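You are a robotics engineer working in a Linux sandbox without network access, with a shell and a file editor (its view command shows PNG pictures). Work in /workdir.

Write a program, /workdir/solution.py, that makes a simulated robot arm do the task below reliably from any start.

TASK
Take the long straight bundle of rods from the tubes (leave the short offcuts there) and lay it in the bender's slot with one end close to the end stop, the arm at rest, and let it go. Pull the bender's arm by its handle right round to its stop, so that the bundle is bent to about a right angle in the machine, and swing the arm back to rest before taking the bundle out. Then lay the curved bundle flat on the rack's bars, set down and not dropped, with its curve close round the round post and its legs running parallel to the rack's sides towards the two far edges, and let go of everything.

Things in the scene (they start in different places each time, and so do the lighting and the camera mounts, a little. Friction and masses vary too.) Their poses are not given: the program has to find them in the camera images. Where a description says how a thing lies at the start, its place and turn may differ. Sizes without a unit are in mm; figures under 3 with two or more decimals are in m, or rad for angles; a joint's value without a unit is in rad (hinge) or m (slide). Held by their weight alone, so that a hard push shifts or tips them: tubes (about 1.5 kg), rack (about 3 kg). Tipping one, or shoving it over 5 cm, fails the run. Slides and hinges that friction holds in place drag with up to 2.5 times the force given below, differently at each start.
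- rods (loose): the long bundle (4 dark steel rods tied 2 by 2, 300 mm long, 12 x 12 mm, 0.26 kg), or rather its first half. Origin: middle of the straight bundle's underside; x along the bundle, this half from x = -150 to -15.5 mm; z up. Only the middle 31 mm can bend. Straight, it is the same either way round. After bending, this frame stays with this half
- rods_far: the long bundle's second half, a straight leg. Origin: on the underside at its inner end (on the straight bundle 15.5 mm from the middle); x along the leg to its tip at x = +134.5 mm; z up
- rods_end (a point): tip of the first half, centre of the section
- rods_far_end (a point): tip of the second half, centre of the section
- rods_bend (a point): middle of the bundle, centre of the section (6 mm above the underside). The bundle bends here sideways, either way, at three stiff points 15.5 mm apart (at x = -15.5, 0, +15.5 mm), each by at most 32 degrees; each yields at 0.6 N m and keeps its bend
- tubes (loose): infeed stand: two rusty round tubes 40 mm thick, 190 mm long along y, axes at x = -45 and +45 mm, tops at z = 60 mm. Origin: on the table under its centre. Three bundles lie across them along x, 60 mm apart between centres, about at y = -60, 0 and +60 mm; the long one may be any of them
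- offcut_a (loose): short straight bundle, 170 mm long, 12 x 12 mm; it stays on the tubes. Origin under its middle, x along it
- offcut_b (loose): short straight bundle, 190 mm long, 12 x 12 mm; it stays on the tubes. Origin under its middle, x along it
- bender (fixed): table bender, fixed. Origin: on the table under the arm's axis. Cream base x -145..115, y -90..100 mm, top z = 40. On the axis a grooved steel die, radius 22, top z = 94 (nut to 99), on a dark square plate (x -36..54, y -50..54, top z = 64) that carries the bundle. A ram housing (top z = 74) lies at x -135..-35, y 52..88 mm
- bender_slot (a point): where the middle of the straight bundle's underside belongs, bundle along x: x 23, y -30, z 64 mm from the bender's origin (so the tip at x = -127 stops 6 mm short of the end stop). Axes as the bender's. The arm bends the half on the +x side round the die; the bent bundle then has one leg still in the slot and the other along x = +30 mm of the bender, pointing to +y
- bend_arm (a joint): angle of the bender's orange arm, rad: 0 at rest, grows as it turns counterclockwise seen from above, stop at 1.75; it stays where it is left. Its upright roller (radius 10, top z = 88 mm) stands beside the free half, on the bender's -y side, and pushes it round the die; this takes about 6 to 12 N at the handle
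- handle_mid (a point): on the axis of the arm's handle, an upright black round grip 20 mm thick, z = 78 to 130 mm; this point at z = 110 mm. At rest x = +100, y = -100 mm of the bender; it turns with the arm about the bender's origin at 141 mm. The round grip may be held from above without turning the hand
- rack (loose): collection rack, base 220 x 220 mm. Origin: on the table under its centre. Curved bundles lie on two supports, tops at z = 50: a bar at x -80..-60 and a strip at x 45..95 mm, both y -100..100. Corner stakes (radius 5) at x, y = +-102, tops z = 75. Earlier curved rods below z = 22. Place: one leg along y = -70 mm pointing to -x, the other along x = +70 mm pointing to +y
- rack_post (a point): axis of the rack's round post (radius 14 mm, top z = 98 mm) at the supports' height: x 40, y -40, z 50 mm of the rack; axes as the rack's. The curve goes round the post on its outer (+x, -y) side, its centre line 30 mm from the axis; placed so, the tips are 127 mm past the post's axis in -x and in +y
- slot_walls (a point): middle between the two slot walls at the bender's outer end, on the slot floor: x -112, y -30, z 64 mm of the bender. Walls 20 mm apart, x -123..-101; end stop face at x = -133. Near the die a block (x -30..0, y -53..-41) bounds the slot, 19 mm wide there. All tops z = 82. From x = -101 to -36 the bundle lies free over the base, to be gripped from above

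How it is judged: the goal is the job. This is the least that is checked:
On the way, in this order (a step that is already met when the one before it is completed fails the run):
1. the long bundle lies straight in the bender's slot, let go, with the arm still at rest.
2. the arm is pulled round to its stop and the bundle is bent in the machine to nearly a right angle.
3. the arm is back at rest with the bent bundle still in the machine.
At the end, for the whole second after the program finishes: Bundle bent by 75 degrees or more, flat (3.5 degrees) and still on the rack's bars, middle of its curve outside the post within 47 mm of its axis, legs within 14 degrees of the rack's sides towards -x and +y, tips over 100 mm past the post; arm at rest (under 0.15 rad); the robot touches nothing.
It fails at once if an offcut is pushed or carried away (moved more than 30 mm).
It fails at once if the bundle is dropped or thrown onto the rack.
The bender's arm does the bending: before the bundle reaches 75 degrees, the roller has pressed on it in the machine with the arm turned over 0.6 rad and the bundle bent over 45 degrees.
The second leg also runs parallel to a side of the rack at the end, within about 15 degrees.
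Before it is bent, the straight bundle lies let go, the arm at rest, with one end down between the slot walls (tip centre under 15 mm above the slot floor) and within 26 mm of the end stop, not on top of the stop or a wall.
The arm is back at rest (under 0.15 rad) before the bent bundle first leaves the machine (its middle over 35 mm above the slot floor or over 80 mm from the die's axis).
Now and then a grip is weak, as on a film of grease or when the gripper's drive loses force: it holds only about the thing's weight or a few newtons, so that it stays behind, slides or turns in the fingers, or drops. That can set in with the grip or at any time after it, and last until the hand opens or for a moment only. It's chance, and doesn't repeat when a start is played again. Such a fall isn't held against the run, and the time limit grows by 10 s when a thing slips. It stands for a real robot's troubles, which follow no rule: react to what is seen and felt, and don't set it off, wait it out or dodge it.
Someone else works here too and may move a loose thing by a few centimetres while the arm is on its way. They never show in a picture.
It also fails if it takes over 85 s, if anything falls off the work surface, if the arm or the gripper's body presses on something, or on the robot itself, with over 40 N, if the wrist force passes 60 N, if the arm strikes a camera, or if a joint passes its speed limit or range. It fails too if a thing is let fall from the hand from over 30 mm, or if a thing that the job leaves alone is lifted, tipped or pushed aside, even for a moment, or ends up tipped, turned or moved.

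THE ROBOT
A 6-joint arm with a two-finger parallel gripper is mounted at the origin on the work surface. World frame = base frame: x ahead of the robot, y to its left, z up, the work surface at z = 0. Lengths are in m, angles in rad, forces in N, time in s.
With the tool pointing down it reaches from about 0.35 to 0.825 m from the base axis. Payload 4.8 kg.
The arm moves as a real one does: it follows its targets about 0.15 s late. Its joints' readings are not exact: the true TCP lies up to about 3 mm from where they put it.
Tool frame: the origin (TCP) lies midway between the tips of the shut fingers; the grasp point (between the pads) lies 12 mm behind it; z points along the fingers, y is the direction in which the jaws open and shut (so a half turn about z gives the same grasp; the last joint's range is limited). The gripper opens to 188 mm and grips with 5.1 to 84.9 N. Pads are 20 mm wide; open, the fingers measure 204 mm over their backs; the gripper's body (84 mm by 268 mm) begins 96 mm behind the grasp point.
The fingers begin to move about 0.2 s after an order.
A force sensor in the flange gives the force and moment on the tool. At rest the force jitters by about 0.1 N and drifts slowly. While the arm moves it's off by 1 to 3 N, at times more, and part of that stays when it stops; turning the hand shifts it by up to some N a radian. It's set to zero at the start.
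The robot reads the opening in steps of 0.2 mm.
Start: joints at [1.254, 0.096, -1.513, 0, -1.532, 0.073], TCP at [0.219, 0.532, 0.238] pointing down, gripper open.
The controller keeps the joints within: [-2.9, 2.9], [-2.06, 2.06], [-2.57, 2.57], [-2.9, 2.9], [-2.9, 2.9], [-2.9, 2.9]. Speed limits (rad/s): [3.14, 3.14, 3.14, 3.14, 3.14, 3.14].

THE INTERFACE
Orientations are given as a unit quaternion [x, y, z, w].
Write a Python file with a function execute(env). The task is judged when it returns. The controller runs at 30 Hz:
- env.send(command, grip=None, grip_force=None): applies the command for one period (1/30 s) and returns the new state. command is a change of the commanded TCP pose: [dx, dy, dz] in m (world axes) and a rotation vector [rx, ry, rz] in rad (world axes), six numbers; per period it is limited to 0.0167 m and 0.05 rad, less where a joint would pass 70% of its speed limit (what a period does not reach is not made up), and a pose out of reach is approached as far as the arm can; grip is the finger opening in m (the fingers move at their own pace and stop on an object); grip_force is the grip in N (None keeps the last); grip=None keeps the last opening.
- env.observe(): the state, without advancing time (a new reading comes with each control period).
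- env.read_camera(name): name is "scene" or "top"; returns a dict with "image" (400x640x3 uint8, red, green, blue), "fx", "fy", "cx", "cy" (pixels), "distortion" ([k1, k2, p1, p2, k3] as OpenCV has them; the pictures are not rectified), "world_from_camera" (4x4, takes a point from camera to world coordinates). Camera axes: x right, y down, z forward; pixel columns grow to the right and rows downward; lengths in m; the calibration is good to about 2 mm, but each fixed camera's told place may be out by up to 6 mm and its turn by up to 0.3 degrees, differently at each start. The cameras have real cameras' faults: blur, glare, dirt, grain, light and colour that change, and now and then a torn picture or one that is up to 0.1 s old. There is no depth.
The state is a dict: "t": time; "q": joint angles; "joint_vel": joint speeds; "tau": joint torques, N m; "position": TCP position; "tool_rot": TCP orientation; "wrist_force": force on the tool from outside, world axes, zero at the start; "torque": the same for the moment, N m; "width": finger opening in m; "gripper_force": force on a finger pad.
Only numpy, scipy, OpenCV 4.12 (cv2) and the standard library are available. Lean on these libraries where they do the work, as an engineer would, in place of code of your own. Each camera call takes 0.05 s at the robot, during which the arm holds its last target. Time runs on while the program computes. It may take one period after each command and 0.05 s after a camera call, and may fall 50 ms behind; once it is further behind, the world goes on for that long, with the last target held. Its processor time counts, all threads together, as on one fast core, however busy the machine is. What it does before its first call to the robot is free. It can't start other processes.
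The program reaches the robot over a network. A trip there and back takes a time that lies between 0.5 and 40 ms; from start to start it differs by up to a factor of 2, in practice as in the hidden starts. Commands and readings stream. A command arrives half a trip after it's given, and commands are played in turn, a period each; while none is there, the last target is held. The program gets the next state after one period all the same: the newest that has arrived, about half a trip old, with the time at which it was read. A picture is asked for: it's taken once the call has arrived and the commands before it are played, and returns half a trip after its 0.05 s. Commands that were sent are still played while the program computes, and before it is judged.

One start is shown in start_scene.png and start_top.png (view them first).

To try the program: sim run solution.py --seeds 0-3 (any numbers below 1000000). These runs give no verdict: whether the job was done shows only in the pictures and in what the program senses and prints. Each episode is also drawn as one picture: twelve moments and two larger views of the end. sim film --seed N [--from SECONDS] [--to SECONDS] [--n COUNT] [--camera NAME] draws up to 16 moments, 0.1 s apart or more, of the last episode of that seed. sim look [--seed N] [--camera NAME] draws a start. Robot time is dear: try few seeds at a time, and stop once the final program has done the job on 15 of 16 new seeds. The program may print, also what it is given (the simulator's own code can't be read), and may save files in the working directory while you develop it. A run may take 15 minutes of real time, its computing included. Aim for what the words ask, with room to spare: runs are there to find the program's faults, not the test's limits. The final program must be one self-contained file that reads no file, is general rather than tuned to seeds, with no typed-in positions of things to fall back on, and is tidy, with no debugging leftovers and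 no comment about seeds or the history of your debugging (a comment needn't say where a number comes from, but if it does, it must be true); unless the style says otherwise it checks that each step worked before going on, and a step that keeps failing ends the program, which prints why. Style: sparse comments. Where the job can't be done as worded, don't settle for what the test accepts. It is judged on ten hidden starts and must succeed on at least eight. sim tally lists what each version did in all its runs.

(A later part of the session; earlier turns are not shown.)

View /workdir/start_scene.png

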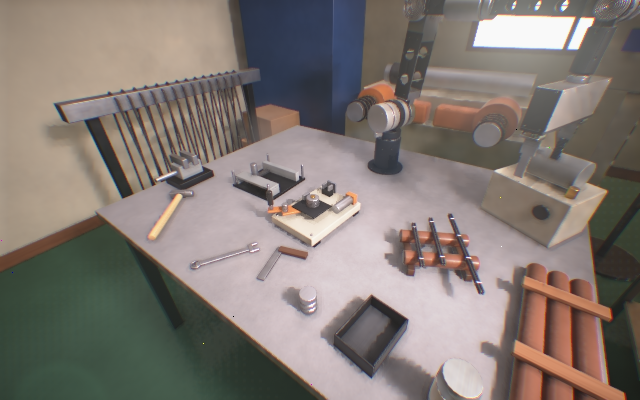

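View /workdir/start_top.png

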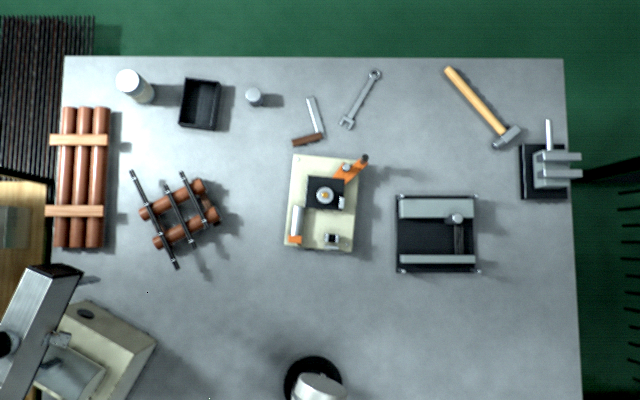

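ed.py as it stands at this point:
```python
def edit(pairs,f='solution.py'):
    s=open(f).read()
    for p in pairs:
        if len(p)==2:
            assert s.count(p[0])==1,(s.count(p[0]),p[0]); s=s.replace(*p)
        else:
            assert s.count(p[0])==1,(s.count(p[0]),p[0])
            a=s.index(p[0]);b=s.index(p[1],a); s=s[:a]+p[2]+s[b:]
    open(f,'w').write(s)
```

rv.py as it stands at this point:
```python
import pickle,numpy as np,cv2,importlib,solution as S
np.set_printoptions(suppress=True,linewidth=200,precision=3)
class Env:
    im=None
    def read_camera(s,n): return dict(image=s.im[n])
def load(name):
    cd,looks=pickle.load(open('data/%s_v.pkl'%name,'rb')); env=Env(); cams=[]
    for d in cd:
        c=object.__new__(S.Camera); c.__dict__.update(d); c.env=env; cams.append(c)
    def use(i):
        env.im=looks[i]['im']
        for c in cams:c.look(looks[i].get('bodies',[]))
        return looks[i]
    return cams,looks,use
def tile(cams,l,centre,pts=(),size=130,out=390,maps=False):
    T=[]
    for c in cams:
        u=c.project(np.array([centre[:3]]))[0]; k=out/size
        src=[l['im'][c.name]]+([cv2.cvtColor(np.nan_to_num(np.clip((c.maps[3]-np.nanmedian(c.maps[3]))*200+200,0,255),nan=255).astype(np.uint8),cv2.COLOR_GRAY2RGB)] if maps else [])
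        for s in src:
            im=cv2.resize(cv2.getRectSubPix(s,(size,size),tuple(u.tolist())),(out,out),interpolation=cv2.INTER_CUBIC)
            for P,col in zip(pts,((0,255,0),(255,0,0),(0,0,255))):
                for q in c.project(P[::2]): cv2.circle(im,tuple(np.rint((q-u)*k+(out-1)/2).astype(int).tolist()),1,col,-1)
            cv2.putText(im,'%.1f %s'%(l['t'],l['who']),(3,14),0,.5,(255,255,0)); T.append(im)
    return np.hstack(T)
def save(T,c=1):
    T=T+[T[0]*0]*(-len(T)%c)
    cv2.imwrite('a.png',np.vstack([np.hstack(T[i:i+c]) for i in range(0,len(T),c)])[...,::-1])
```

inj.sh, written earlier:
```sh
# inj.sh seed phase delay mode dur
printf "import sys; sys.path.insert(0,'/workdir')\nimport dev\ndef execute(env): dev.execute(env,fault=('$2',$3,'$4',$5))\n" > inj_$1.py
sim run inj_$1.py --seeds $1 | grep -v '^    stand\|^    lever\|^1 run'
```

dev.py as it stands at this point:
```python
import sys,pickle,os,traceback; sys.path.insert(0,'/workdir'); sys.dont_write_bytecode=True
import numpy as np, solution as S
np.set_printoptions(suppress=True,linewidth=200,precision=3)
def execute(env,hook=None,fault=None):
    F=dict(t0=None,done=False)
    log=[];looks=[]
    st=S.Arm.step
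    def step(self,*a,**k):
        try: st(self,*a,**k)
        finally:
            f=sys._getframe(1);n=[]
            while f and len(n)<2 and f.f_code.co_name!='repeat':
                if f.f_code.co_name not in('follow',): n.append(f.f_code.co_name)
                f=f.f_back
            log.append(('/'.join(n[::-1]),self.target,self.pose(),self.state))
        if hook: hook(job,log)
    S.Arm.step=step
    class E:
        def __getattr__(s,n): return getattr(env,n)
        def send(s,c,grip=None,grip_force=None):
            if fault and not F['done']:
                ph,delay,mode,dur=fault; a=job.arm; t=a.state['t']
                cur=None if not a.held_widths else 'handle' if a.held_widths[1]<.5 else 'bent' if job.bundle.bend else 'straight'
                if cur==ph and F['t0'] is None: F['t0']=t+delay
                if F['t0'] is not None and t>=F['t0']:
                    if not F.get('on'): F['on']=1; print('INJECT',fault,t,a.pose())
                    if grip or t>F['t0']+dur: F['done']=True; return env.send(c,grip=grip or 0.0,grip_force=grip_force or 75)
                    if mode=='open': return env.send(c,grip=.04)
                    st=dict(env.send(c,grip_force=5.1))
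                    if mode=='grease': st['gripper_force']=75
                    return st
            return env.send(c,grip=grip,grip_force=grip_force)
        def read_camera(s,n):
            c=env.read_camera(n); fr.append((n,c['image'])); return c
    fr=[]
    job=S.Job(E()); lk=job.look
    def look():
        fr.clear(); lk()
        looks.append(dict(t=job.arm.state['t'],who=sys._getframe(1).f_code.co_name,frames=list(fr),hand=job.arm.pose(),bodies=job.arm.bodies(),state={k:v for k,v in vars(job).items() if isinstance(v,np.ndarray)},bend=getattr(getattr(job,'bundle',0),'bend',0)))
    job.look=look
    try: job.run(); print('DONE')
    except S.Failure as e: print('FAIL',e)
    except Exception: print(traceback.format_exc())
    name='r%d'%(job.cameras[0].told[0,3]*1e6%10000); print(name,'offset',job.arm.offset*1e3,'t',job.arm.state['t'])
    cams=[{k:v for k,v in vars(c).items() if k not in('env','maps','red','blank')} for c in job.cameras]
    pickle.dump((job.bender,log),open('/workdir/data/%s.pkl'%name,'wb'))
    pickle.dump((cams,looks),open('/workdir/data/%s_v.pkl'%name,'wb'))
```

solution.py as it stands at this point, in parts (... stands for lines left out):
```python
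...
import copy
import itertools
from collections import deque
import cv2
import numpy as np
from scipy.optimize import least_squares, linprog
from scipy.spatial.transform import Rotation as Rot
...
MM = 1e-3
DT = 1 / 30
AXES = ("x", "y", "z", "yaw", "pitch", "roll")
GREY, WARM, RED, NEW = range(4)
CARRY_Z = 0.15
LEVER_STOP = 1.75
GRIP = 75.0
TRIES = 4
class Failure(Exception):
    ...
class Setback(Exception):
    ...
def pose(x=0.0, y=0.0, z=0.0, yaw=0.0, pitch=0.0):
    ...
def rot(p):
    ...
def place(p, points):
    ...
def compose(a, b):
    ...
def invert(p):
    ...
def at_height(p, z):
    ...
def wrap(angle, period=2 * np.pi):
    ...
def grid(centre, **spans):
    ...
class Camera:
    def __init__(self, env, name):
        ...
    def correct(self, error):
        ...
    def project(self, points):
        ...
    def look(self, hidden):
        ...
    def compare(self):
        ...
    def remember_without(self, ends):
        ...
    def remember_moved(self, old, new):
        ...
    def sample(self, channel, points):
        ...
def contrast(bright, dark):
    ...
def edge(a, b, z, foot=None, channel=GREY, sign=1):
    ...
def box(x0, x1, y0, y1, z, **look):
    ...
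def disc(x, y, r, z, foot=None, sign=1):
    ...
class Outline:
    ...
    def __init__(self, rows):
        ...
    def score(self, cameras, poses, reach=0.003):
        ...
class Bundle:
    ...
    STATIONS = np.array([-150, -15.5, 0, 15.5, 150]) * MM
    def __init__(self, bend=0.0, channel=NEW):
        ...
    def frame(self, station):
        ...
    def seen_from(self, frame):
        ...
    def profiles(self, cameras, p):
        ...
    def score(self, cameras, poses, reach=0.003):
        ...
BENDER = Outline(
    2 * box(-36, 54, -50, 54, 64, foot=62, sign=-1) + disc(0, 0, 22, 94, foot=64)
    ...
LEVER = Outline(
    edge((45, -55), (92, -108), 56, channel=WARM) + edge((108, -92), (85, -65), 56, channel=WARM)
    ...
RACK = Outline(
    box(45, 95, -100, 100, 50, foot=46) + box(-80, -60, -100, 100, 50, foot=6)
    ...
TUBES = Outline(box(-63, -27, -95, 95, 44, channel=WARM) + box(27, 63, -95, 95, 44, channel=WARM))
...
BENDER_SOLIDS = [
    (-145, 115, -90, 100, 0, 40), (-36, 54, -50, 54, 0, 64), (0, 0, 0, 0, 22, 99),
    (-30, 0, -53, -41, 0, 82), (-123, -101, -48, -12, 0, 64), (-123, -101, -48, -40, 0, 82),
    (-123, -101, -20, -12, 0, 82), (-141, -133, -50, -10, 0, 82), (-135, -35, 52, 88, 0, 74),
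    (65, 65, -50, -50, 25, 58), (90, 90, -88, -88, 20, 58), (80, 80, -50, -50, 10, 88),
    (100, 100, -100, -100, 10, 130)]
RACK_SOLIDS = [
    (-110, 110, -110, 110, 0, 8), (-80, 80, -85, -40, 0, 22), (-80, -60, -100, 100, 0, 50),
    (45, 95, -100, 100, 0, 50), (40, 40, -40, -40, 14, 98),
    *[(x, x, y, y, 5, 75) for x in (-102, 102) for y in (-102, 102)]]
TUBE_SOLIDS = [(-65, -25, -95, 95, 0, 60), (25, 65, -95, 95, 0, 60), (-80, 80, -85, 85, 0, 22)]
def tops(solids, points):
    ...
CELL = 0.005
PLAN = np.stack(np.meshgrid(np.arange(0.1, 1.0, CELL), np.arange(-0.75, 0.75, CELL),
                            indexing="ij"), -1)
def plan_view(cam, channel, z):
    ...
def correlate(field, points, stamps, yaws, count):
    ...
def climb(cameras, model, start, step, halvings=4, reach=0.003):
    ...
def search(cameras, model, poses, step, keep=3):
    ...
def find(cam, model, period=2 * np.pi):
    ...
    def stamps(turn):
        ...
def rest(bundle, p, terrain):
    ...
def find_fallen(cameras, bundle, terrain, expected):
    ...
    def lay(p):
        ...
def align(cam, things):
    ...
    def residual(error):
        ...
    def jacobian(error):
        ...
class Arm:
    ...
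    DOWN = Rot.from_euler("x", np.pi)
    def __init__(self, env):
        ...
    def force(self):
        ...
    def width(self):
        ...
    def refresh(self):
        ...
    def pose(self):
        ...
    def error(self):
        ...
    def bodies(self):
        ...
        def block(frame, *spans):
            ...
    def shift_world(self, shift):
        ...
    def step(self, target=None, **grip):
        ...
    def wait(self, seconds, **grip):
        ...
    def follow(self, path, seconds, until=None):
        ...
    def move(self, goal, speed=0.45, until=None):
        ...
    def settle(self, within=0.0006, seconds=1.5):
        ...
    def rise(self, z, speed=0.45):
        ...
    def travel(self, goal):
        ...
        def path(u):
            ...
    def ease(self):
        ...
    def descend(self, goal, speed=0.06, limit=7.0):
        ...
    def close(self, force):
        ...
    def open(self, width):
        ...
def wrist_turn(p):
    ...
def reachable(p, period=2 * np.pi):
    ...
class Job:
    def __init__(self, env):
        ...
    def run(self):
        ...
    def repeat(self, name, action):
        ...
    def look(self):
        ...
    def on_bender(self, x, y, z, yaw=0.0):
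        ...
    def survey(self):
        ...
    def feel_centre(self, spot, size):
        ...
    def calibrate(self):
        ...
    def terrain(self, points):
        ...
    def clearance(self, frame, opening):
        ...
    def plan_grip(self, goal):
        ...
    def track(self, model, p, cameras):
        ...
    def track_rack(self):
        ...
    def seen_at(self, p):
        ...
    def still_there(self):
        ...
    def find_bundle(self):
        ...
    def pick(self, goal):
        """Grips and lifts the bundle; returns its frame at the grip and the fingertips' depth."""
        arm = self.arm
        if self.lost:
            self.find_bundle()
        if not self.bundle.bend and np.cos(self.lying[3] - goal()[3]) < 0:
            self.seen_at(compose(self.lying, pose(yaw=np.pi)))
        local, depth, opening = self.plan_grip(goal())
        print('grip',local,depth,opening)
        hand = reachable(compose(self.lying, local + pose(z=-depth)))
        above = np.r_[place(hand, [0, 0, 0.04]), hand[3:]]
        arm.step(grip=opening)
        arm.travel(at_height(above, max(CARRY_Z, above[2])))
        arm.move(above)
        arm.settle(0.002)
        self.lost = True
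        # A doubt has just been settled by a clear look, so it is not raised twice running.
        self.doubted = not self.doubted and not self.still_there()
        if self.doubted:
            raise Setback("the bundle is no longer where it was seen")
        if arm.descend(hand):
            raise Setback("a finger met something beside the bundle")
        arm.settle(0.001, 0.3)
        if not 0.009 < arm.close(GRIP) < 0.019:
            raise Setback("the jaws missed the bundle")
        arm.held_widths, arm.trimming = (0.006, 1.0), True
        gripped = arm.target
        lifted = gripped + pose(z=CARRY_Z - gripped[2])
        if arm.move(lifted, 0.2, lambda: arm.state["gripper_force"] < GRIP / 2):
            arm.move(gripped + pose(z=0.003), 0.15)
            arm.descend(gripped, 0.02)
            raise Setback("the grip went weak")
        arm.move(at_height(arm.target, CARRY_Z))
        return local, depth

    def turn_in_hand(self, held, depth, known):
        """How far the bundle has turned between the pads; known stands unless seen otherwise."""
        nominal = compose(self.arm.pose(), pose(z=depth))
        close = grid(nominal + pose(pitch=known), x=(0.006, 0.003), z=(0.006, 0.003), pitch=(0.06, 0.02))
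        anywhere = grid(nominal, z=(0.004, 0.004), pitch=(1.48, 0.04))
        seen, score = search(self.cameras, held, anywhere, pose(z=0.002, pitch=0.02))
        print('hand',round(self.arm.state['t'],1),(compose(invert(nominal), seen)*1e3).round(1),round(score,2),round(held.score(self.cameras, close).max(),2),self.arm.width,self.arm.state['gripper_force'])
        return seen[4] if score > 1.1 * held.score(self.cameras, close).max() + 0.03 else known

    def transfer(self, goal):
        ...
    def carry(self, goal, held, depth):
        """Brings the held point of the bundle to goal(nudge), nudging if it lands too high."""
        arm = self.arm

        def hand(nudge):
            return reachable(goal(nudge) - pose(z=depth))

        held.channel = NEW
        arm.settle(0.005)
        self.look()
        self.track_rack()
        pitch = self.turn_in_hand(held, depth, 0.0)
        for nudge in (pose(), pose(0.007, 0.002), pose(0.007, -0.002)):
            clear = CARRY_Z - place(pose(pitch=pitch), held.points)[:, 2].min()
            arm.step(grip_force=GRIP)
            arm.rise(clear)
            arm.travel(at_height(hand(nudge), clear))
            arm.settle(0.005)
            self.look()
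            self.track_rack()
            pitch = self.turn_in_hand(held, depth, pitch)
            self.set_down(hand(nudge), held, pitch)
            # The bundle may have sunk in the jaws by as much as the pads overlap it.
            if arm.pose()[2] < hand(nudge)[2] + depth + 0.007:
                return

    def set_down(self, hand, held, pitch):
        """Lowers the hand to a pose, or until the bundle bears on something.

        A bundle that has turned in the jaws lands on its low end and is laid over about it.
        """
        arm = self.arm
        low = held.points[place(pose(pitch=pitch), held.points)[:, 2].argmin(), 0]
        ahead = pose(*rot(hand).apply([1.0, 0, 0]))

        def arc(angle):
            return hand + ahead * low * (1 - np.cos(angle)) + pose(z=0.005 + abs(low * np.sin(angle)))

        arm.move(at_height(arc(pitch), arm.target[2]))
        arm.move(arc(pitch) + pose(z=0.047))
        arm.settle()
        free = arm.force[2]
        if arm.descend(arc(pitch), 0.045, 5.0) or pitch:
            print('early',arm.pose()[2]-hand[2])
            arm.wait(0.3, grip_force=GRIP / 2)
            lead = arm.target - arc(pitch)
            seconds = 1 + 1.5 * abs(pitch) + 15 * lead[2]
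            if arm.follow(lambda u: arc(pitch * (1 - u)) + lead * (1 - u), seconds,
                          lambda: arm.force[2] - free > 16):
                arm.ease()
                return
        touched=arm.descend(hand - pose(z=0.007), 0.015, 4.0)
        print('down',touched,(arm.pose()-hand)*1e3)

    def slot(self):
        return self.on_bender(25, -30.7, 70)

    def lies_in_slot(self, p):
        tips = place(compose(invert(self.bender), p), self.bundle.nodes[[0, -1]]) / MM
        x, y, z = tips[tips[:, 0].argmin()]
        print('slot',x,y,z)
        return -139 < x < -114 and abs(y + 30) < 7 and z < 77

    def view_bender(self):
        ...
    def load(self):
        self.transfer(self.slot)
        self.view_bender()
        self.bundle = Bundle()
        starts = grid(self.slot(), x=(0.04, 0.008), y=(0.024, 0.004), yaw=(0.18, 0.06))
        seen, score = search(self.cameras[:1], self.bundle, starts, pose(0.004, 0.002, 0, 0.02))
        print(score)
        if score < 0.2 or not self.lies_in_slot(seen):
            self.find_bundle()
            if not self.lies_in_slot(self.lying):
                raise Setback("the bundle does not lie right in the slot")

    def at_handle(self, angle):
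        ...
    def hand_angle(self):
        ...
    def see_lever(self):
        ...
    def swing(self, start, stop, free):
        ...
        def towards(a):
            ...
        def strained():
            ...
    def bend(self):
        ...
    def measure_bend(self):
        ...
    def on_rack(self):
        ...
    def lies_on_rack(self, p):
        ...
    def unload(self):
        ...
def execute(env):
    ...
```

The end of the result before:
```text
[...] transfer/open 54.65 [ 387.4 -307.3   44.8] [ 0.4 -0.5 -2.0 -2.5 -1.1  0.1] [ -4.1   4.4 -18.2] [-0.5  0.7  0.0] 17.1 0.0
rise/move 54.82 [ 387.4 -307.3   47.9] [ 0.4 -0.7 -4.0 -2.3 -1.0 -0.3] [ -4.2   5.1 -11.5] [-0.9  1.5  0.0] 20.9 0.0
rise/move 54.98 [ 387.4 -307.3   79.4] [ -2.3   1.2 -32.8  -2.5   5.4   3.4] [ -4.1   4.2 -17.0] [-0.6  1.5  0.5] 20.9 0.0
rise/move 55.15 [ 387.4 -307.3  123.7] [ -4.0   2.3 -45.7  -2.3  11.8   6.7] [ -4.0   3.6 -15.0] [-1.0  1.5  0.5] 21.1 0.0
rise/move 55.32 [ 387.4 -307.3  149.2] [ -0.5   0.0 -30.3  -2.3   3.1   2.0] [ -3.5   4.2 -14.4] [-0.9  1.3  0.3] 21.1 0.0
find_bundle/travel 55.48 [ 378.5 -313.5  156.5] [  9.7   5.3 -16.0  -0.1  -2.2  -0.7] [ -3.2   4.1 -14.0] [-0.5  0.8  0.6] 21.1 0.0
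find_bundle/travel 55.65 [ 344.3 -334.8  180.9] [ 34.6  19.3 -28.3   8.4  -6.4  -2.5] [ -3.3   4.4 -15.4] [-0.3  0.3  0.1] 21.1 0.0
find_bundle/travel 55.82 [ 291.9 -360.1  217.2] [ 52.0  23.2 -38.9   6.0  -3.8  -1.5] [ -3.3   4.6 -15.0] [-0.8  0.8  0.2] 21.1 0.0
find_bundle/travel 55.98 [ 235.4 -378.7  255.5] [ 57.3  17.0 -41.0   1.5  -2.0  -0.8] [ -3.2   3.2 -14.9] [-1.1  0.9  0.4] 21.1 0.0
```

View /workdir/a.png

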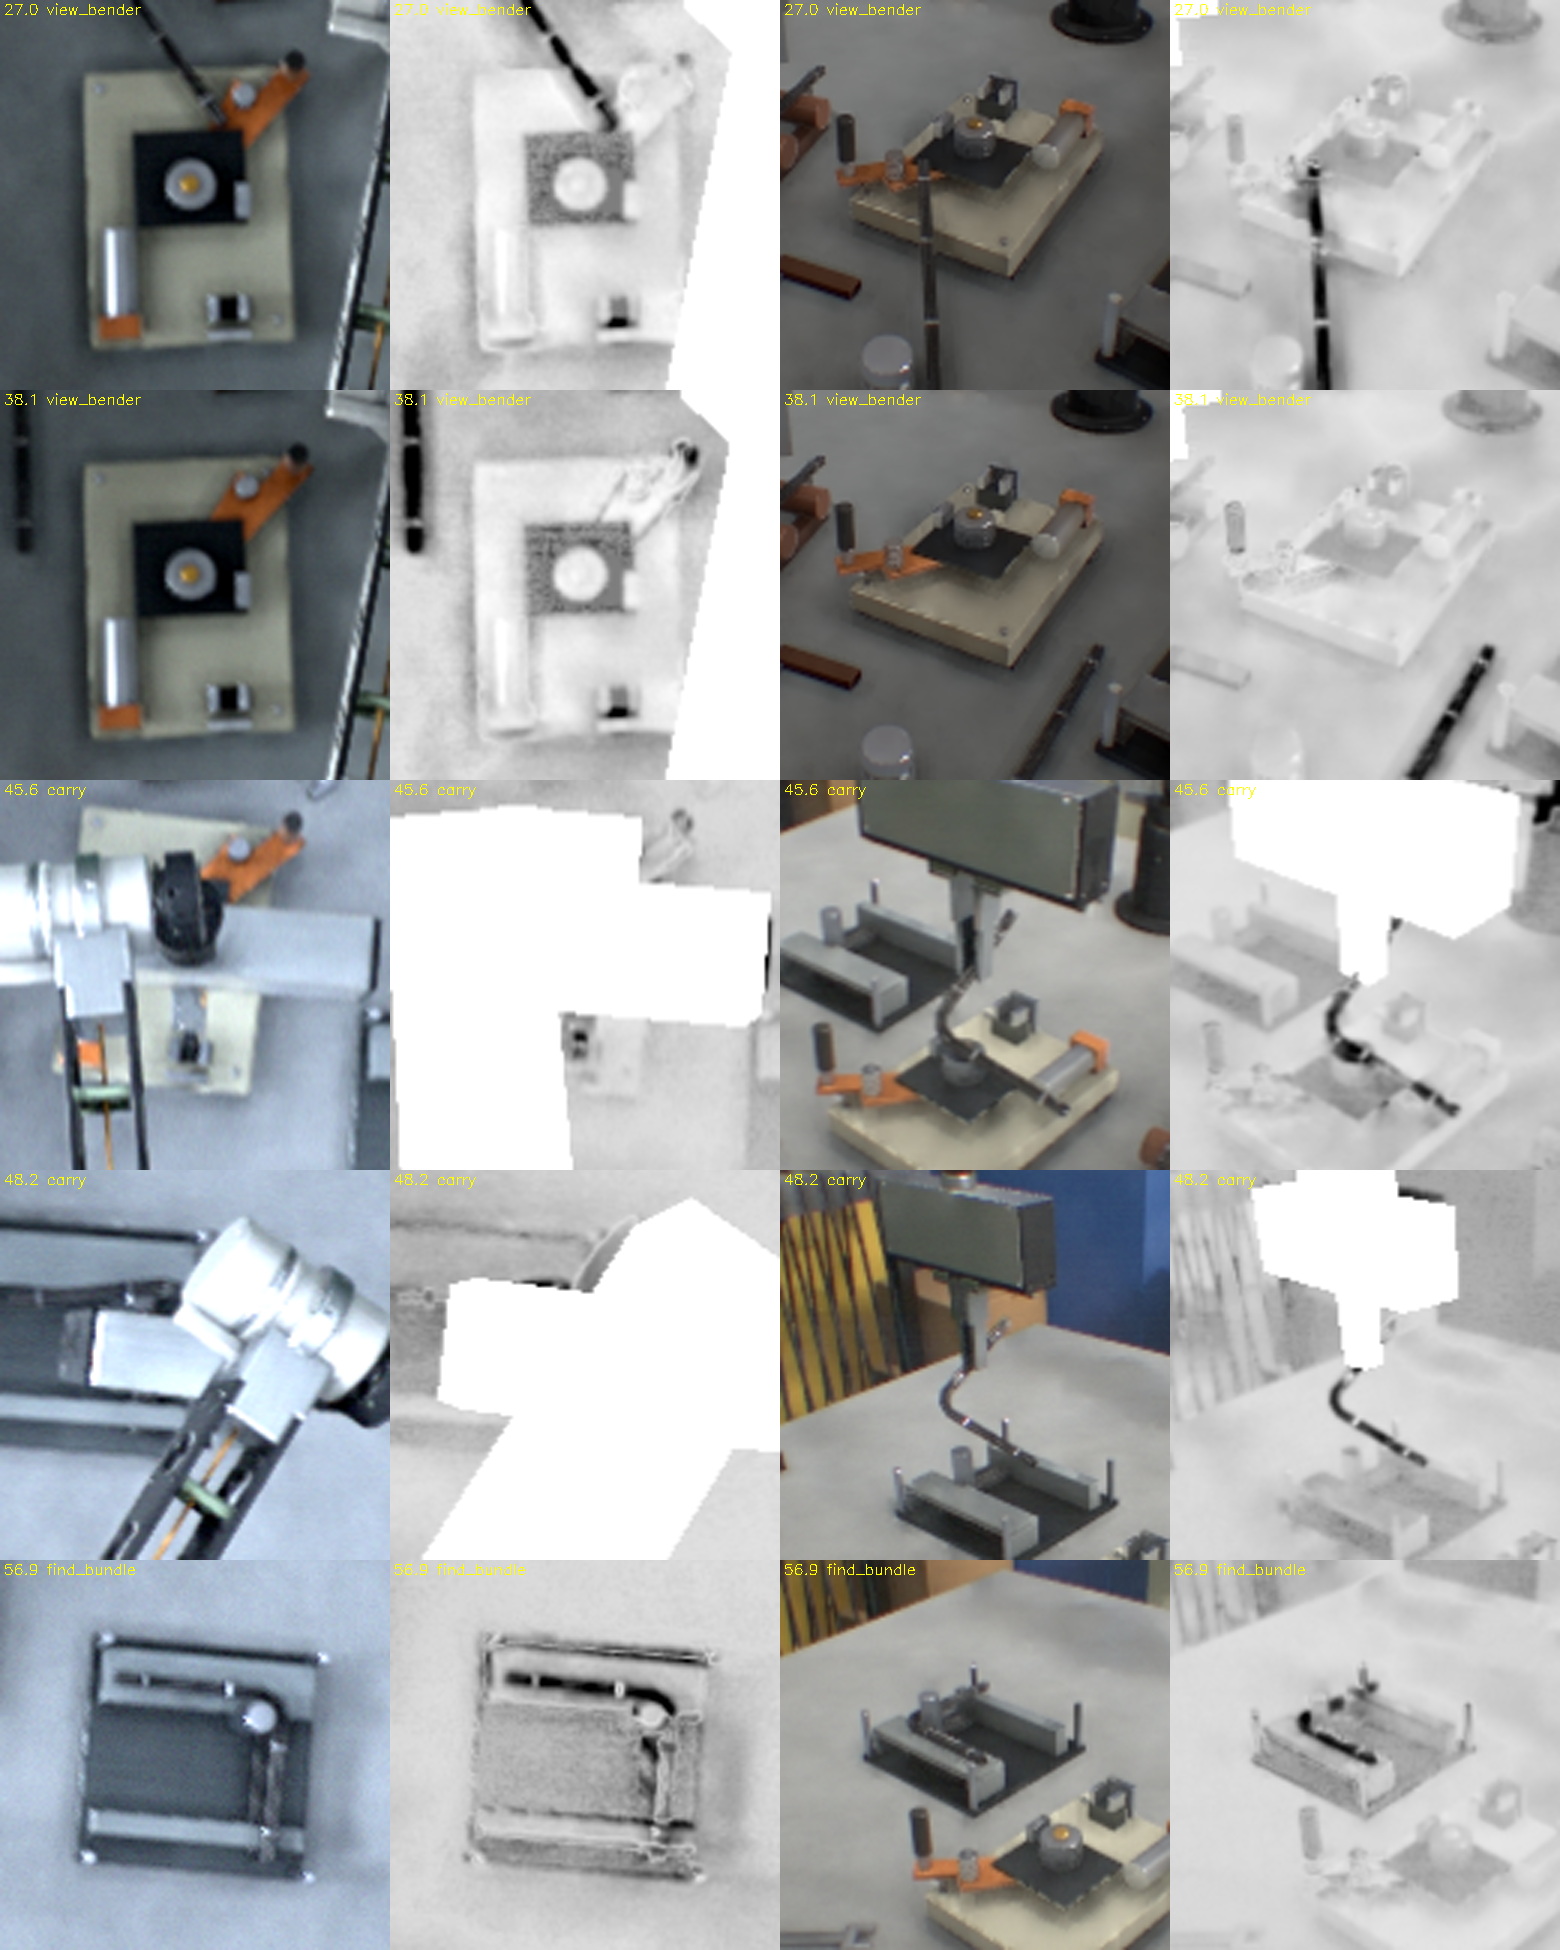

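```bash
cd /workdir; python3 - <<'E'
from ed import edit
edit([
("(0.006, 1.0), True","(0.006, 0.025), True"),
("if score < 0.2 or not self.lies_in_slot(seen)","if score < 0.35 or not self.lies_in_slot(seen)"),
("self.on_bender(25, -30.7, 70)","self.on_bender(26, -30.7, 70)"),
("return -139 < x < -114","return -139 < x < -113"),
("            clear = CARRY_Z - place(pose(pitch=pitch), held.points)[:, 2].min()\n","            clear = CARRY_Z - place(pose(pitch=pitch), held.points)[:, 2].min() + self.sag()\n"),
("        arm.move(arc(pitch) + pose(z=0.047))","        arm.move(arc(pitch) + pose(z=0.047 + self.sag()))"),
("    def turn_in_hand(",'''    def sag(self):
        """How far the free leg droops if the bent bundle has rolled and wedged the jaws apart."""
        return np.clip(30 * (self.arm.width - 0.0118), 0, 0.1) if self.bundle.bend else 0.0

    def turn_in_hand('''),
])
E
sh inj.sh 8 straight 2.4 open 0.6 & sh inj.sh 12 bent 2.2 open 0.6 >o12; wait; cat o12;  sh inj.sh 13 straight 2.9 open 0.6 ; sh inj.sh 14 bent 0.1 drive 9
```

```text
seed 8: ran (53.92 s, 1.9 s of it while the program computed)
  peaks (forces smoothed over 0.04 s; joint_speed as a share of its limit): {'wrist_N': 29.33, 'joint_speed': 0.43}; upsets: ['rack was moved 16 mm at 44.9 s']
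  printed:
    grip [0.01 0.   0.   0.   0.   0.  ] 0.003999999999999991 0.044
    there 39 0.9794342597882274
    hand 20.0 [-0.  0.  2. -0. -5. -0.] 0.26 0.29 0.011122 74.9958801876279
    hand 21.6 [ -0.1  -0.   -0.3   0.  -35.   -0. ] 0.37 0.39 0.011122 74.99577180213765
    down True [ 0.181 -0.278  0.22  -1.107  0.415 -0.356]
    0.8868421
    slot -129.5124237298181 -30.184825256540318 69.99999999999997
    swing 1.7483589966428208 1.8166666666666655 [15.977 -4.094 -3.769] 0.019256
    swing 0.0007141132041498244 -0.046666666666666676 [11.29  11.578 -2.613] 0.019256
    bent 92.0 [ 22.994 -28.95   70.      9.375   0.      0.   ] 0.8248373
    grip [-0.075  0.     0.     0.     0.     0.   ] 0.012 0.044
    there 46 0.9391567902026572
    hand 43.7 [-0.1  0.  -1.2 -0.  37.5 -0. ] 0.39 0.39 0.011453999999999999 74.61305737495422
    hand 45.5 [ 0.3  0.   1.5 -0.  90.  -0. ] 0.35 0.36 0.011453999999999999 74.61315035820007
    down True [ 0.383  0.724 -0.165  1.366 -1.469  1.442]
    found [ 0.635  0.344  0.056 -0.067  0.     0.   ] 0.38268757
    final [-119.597  -26.026] [ 28.244 -18.281] [ 31.146 129.734] [-0.001  0.034] [0. 0.]
    DONE
    r5489 offset [ 1.688 -2.158  2.294] t 51.9833
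seed 8 drawn, picture: /workdir/pics/film_32_8.png
seed 12: ran (54.73 s, 2.16 s of it while the program computed)
  peaks (forces smoothed over 0.04 s; joint_speed as a share of its limit): {'wrist_N': 33.14, 'joint_speed': 0.43}
  printed:
    grip [0.01 0.   0.   0.   0.   0.  ] 0.003999999999999991 0.044
    there 55 0.975108437109542
    hand 20.8 [  0.   -0.    3.3   0.  -52.5  -0. ] 0.23 0.22 0.011288 74.99528959393501
    hand 22.6 [ -0.    0.   -3.   -0.  -42.5  -0. ] 0.12 0.12 0.011288 74.99524936079979
    down True [ 0.054 -0.09  -0.526 -0.464  0.129  0.604]
    0.5961472
    slot -121.99828125545253 -31.57500351561835 69.99999999999997
    swing 1.7478951021176172 1.8366666666666653 [23.412  0.974 -5.556] 0.019256
    swing 0.0006883338588391519 -0.053333333333333344 [10.081  7.128 -0.293] 0.019256
    bent 92.0 [ 24.289 -28.775  70.     31.875   0.      0.   ] 0.55821663
    grip [-0.075  0.     0.     0.     0.     0.   ] 0.012 0.044
    there 40 0.9958341088945104
    hand 45.1 [-0.   0.  -0.5 -0.  15.  -0. ] 0.2 0.22 0.011453999999999999 74.99890565872192
    hand 47.0 [-0.1 -0.  -2.  -0.  30.  -0. ] 0.3 0.29 0.011453999999999999 74.99922394752502
    down True [ 0.12  -0.255 -0.199 -0.226  0.538 -0.728]
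    found [ 0.52  -0.347  0.056 -0.012  0.     0.   ] 0.5132944
    final [-128.82   -27.011] [ 19.174 -23.2  ] [ 26.012 124.685] [-0.028  0.007] [0. 0.]
    DONE
    r3124 offset [2.239 2.993 2.289] t 52.8333
seed 12 drawn, picture: /workdir/pics/film_31_12.png
seed 13: ran (55.99 s, 2.22 s of it while the program computed)
  peaks (forces smoothed over 0.04 s; joint_speed as a share of its limit): {'wrist_N': 31.65, 'joint_speed': 0.43}; upsets: ['rack was moved 32 mm at 2.7 s']
  printed:
    grip [0.01 0.   0.   0.   0.   0.  ] 0.004000000000000005 0.044
    there 45 0.8381223160232769
    hand 21.0 [ 0.   0.  -1.2 -0.  -2.5  0. ] 0.19 0.21 0.011122 74.99823827201112
    hand 22.6 [ 0.1  0.  -2.2  0.  17.5 -0. ] 0.12 0.15 0.011122 74.99831779798114
    down True [-0.009 -0.429  0.529 -1.21   0.329 -0.187]
    0.5366636
    slot -120.49688125910146 -30.70250623957293 70.0
    swing 1.7480319416733656 1.8233333333333321 [17.295 -0.14  -6.806] 0.019422
    swing 0.000859491293930259 -0.06666666666666668 [ 8.363  7.846 -0.441] 0.019256
    bent 92.0 [ 27.216 -26.893  70.     50.625   0.      0.   ] 0.6062561
    grip [-0.08  0.    0.    0.    0.    0.  ] 0.012 0.044
    there 42 0.963626980445548
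    hand 45.8 [-0.   0.  -0.2 -0.  37.5 -0. ] 0.26 0.26 0.011453999999999999 74.97166514396667
    hand 47.6 [ 0.1 -0.   1.7  0.  37.5  0. ] 0.33 0.35 0.011453999999999999 74.97155785560608
    down True [ 0.792  0.221 -0.221  0.06  -1.578 -0.059]
    found [ 0.545  0.207  0.056 -0.015  0.     0.   ] 0.4523497
    final [-128.084  -23.557] [ 19.909 -19.703] [ 26.704 128.185] [-0.027  0.008] [0. 0.]
    DONE
    r7824 offset [5.444 2.13  2.295] t 53.7333
seed 13 drawn, picture: /workdir/pics/film_33_13.png
seed 14: ran (59.72 s, 2.6 s of it while the program computed)
  peaks (forces smoothed over 0.04 s; joint_speed as a share of its limit): {'wrist_N': 30.67, 'joint_speed': 0.43}
  printed:
    grip [0.01 0.   0.   0.   0.   0.  ] 0.004000000000000005 0.044
    there 52 0.753464517017466
    hand 21.6 [ 0.  -0.   0.2  0.   5.  -0. ] 0.33 0.33 0.011122 74.99030310686067
    hand 23.3 [ -0.   -0.    0.5   0.  -20.    0. ] 0.15 0.18 0.011122 74.99052690018289
    down True [-0.009 -0.252  0.527 -0.487  0.433 -0.023]
    0.5060055
    slot -116.19392245690894 -57.89160518718806 70.0
    found [ 0.564 -0.085  0.07   0.086  0.     0.   ] 0.5868401
    slot -120.03161236960258 -32.87398277285751 70.0
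    swing 1.7494071726845362 1.809999999999999 [ 16.04    2.444 -11.502] 0.019256
    swing 0.001388759199493994 -0.06666666666666668 [ 8.358  9.627 -0.762] 0.019256
    bent 96.00000000000001 [ 25.991 -34.45   70.    -24.375   0.      0.   ] 0.5858536
    grip [-0.075  0.     0.     0.     0.     0.   ] 0.012 0.044
    there 40 0.9523621649914407
    hand 49.5 [ 0.1 -0.   0.2  0.  55.   0. ] 0.26 0.25 0.011453999999999999 74.1477873851909
    hand 52.0 [  0.2   0.   -8.5  -0.  -85.   -0. ] 0.49 0.48 0.011453999999999999 74.14685720032139
    down True [ 0.626  0.622 -0.203  0.275 -0.957  1.421]
    found [ 0.498  0.292  0.056 -0.244  0.     0.   ] 0.40793294
    final [-130.045  -17.845] [ 17.501 -27.673] [ 28.277 119.807] [-0.122 -0.017] [0. 0.]
    DONE
    r4691 offset [-1.39   4.517  2.279] t 57.775
seed 14 drawn, picture: /workdir/pics/film_34_14.png
```

```bash
cd /workdir; sed -i "s/a.held_widths\[1\]<.5/a.held_widths[1]>.03/" dev.py; python3 - <<'E'
from rv import *
T=[]
cams,looks,use=load('r4691')
for i,l in enumerate(looks):
    print(i,l['who'],l['t'])
    if i in(1,4,6) or i==len(looks)-1:
        use(i);T.append(tile(cams,l,l['state']['bender' if i in(4,6) else 'lying'],[],maps=True,out=390))
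save(T)
E
sh inj.sh 8 straight 2.4 open 0.6 >o8 & sh inj.sh 12 bent 2.2 open 0.6 >o12 & sh inj.sh 13 straight 2.9 open 0.6 >o13 & sh inj.sh 15 bent 0.1 drive 9; wait; cat o8 o12 o13
```

View /workdir/a.png

```text
0 survey 0.4917
1 still_there 18.25
2 carry 21.625
3 carry 23.2667
4 view_bender 28.7333
5 find_bundle 31.05
6 view_bender 43.8583
7 still_there 46.2333
8 carry 49.45
9 carry 51.9833
10 find_bundle 57.775
seed 15: ran (72.83 s, 3.38 s of it while the program computed)
  peaks (forces smoothed over 0.04 s; joint_speed as a share of its limit): {'wrist_N': 42.29, 'joint_speed': 0.43}
  printed:
    grip [0.01 0.   0.   0.   0.   0.  ] 0.004000000000000005 0.044
    there 44 0.9666703421877966
    hand 21.1 [-0.   0.  -0.5 -0.   2.5 -0. ] 0.3 0.3 0.011122 74.99354234883867
    hand 23.0 [-0.1  0.  -2.   0.  10.  -0. ] 0.15 0.15 0.011122 74.99373302380036
    down True [ 0.121 -0.294  0.514 -1.108  0.338 -0.579]
    0.5061043
    slot -120.9919813483166 -30.315032588309368 70.0
    swing 1.7450934257012911 1.8233333333333321 [17.484  5.095 -1.725] 0.019422
    swing -0.0017387617906541308 -0.053333333333333344 [13.013  6.941 -2.219] 0.019256
    bent 92.0 [ 25.47  -26.712  70.     41.25    0.      0.   ] 0.6493783
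    grip [-0.075  0.     0.     0.     0.     0.   ] 0.012 0.044
    there 48 0.9689336920396682
    INJECT ('bent', 0.1, 'drive', 9) 43.6667 [ 0.565  0.09   0.058 -0.071  0.    -0.001]
    44.2 s, laying the bundle on the rack: the grip went weak
    found [ 0.641  0.086  0.07  -0.061  0.     0.   ] 0.5096572
    grip [-0.08  0.    0.    0.    0.    0.  ] 0.012 0.044
    there 46 0.9601894528306485
    53.0 s, laying the bundle on the rack: the grip went weak
    found [ 0.64   0.086  0.07  -0.066  0.     0.   ] 0.5052919
    grip [-0.08  0.    0.    0.    0.    0.  ] 0.012 0.044
    there 47 0.9669960751048093
    hand 63.1 [ 0.   0.   0.2 -0.  60.   0. ] 0.31 0.33 0.011453999999999999 74.99459624290466
    hand 64.7 [-0.1  0.  -3.   0.   2.5 -0. ] 0.28 0.29 0.011453999999999999 74.99474287033081
    down True [ 0.647  0.596 -0.199  0.481 -1.92   0.706]
    found [0.585 0.319 0.056 0.088 0.    0.   ] 0.34591442
    final [-130.252  -26.281] [ 17.632 -19.407] [ 21.406 128.589] [-0.007  0.028] [0. 0.]
    DONE
    r955 offset [0.597 3.196 2.244] t 70.7583
seed 15 drawn, picture: /workdir/pics/film_37_15.png
seed 8: ran (67.86 s, 2.11 s of it while the program computed)
  peaks (forces smoothed over 0.04 s; joint_speed as a share of its limit): {'wrist_N': 51.15, 'joint_speed': 0.43}
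  printed:
    grip [0.01 0.   0.   0.   0.   0.  ] 0.003999999999999991 0.044
    there 40 0.9807822259538884
    hand 20.8 [-0.   0.   0.5 -0.   5.  -0. ] 0.28 0.3 0.011122 75.03955024483648
    INJECT ('straight', 2.4, 'open', 0.6) 21.5667 [ 0.583 -0.075  0.151  0.143 -0.    -0.001]
    21.9 s, laying the bundle in the slot: the grip was lost
    found [ 0.649  0.086  0.044  0.528  0.265 -0.   ] 0.6199737
    grip [0.01 0.   0.   0.   0.   0.  ] 0.003999999999999991 0.044
    there 65 0.9828198576460697
    hand 32.0 [ -0.5   0.    0.5  -0.  -80.   -0. ] 0.31 0.32 0.011453999999999999 73.47917235229822
    hand 33.4 [-0.1 -0.   1.2 -0.   2.5  0. ] 0.5 0.49 0.011453999999999999 73.47990184542567
    down True [ 0.126  0.169 -1.5    0.419  0.376 -0.529]
    0.8865398
    slot -129.49936874871088 -30.197500010419283 69.99999999999997
    swing 0.42423213020149203 1.71 [ -8.864 -41.56    1.508] 0.019588
    45.4 s, bending the bundle: the bender's arm stuck short of its stop
    swing 0.4420572947354456 1.71 [ -7.018 -43.089   0.794] 0.019588
    52.3 s, bending the bundle: the bender's arm stuck short of its stop
    swing 0.42802429966124184 1.71 [ -6.543 -42.013   0.572] 0.019588
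    59.3 s, bending the bundle: the bender's arm stuck short of its stop
    swing 0.4396967986141802 1.71 [ -6.209 -43.654   1.53 ] 0.019588
    66.2 s, bending the bundle: the bender's arm stuck short of its stop
    FAIL bending the bundle failed 4 times
    r5489 offset [ 1.705 -2.158  2.322] t 66.25
seed 8 drawn, picture: /workdir/pics/film_38_8.png
seed 12: ran (65.19 s, 2.58 s of it while the program computed)
  peaks (forces smoothed over 0.04 s; joint_speed as a share of its limit): {'wrist_N': 34.94, 'joint_speed': 0.6}
  printed:
    grip [0.01 0.   0.   0.   0.   0.  ] 0.003999999999999991 0.044
    there 55 0.9747793386145326
    hand 20.2 [ -0.2   0.    4.2  -0.  -32.5  -0. ] 0.23 0.23 0.011122 74.99530613422394
    hand 22.0 [ -0.    0.   -1.3  -0.  -20.    0. ] 0.11 0.11 0.011122 74.99521225690842
    down True [ 0.073 -0.124 -0.254 -0.735  0.2    0.504]
    0.6055804
    slot -121.99828125545243 -31.57500351561833 69.99999999999997
    swing 1.7477305129588405 1.843333333333332 [25.409  1.434 -7.181] 0.019422
    swing 0.0006357510657950538 -0.053333333333333344 [10.335  9.57  -1.521] 0.019256
    bent 92.0 [ 24.507 -27.995  70.     33.75    0.      0.   ] 0.54454273
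    grip [-0.075  0.     0.     0.     0.     0.   ] 0.012 0.044
    there 40 0.9963103961191653
    hand 44.9 [ 0.  -0.  -0.  -0.  17.5 -0. ] 0.2 0.21 0.011453999999999999 74.99548316001892
    INJECT ('bent', 2.2, 'open', 0.6) 45.575 [ 0.529 -0.119  0.153 -0.019 -0.005  0.001]
    45.9 s, laying the bundle on the rack: the grip was lost
    found [ 0.535 -0.279  0.068 -0.109 -0.424 -0.473] 0.29742742
    grip [-0.06  0.    0.    0.    0.    0.  ] 0.012 0.044
    there 74 0.9952608343115434
    hand 55.7 [ -0.   0.  -0.   0. 110.  -0.] 0.16 0.24 0.011288 74.97641618720081
    hand 56.9 [ 0.1 -0.   0.7 -0.  82.5 -0. ] 0.17 0.25 0.011288 74.97647983635034
    down True [ 0.182 -0.663 -4.603  4.559 -1.416 -0.229]
    found [ 0.526 -0.347  0.056  0.003  0.     0.   ] 0.5046612
    final [-122.791  -29.45 ] [ 25.131 -23.451] [ 29.781 124.52 ] [-0.013  0.022] [0. 0.]
    DONE
    r3124 offset [2.262 2.996 2.328] t 63.1583
seed 12 drawn, picture: /workdir/pics/film_36_12.png
seed 13: ran (69.68 s, 3.31 s of it while the program computed)
  peaks (forces smoothed over 0.04 s; joint_speed as a share of its limit): {'wrist_N': 28.53, 'joint_speed': 0.43}; upsets: ['rack was moved 32 mm at 2.8 s']
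  printed:
    grip [0.01 0.   0.   0.   0.   0.  ] 0.003999999999999991 0.044
    there 45 0.8430460353134361
    hand 21.1 [ 0.   0.  -1.2 -0.  -2.5  0. ] 0.19 0.2 0.011122 74.99799960990686
    hand 22.7 [ 0.1 -0.  -3.2 -0.   7.5  0. ] 0.13 0.15 0.011122 74.99813038342836
    INJECT ('straight', 2.9, 'open', 0.6) 22.7 [ 0.62  -0.084  0.15   0.063  0.001 -0.001]
    23.2 s, laying the bundle in the slot: the grip was lost
    found [ 0.799 -0.04   0.029  0.174  0.157  0.   ] 0.5206267
    grip [0.01 0.   0.   0.   0.   0.  ] 0.003999999999999991 0.044
    there 43 0.9619674458487146
    hand 34.5 [ 0.1  0.   2.  -0.  25.   0. ] 0.35 0.35 0.011288 74.99906703829765
    hand 36.5 [ 0.   0.   0.2  0.  27.5  0. ] 0.12 0.14 0.011288 74.99893918633461
    down True [ 0.296  0.278 -2.086  1.513 -0.124 -0.063]
    0.5249068
    slot -122.99692500869791 -32.68999391667626 69.99999999999997
    swing 1.7479253857354666 1.8166666666666655 [15.539 -0.39  -4.731] 0.019256
    swing 0.0007501162140538531 -0.053333333333333344 [7.006 9.471 0.695] 0.019256
    bent 94.0 [ 25.5   -31.45   70.      1.875   0.      0.   ] 0.5924981
    grip [-0.075  0.     0.     0.     0.     0.   ] 0.012 0.044
    there 41 0.9518530093656705
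    hand 59.1 [ 0.1  0.  -1.3  0.  37.5  0. ] 0.26 0.25 0.011453999999999999 74.52966126501707
    hand 61.0 [ 0.  0. -0.  0. 45.  0.] 0.37 0.37 0.011453999999999999 74.529411694528
    down True [ 0.806  0.318 -0.244 -0.022 -1.66  -0.112]
    found [ 0.548  0.205  0.056 -0.032  0.     0.   ] 0.41610393
    final [-125.061  -23.091] [ 22.891 -21.674] [ 27.273 126.22 ] [-0.045  0.025] [0. 0.]
    DONE
    r7824 offset [5.444 2.137 2.284] t 67.1167
seed 13 drawn, picture: /workdir/pics/film_35_13.png
```

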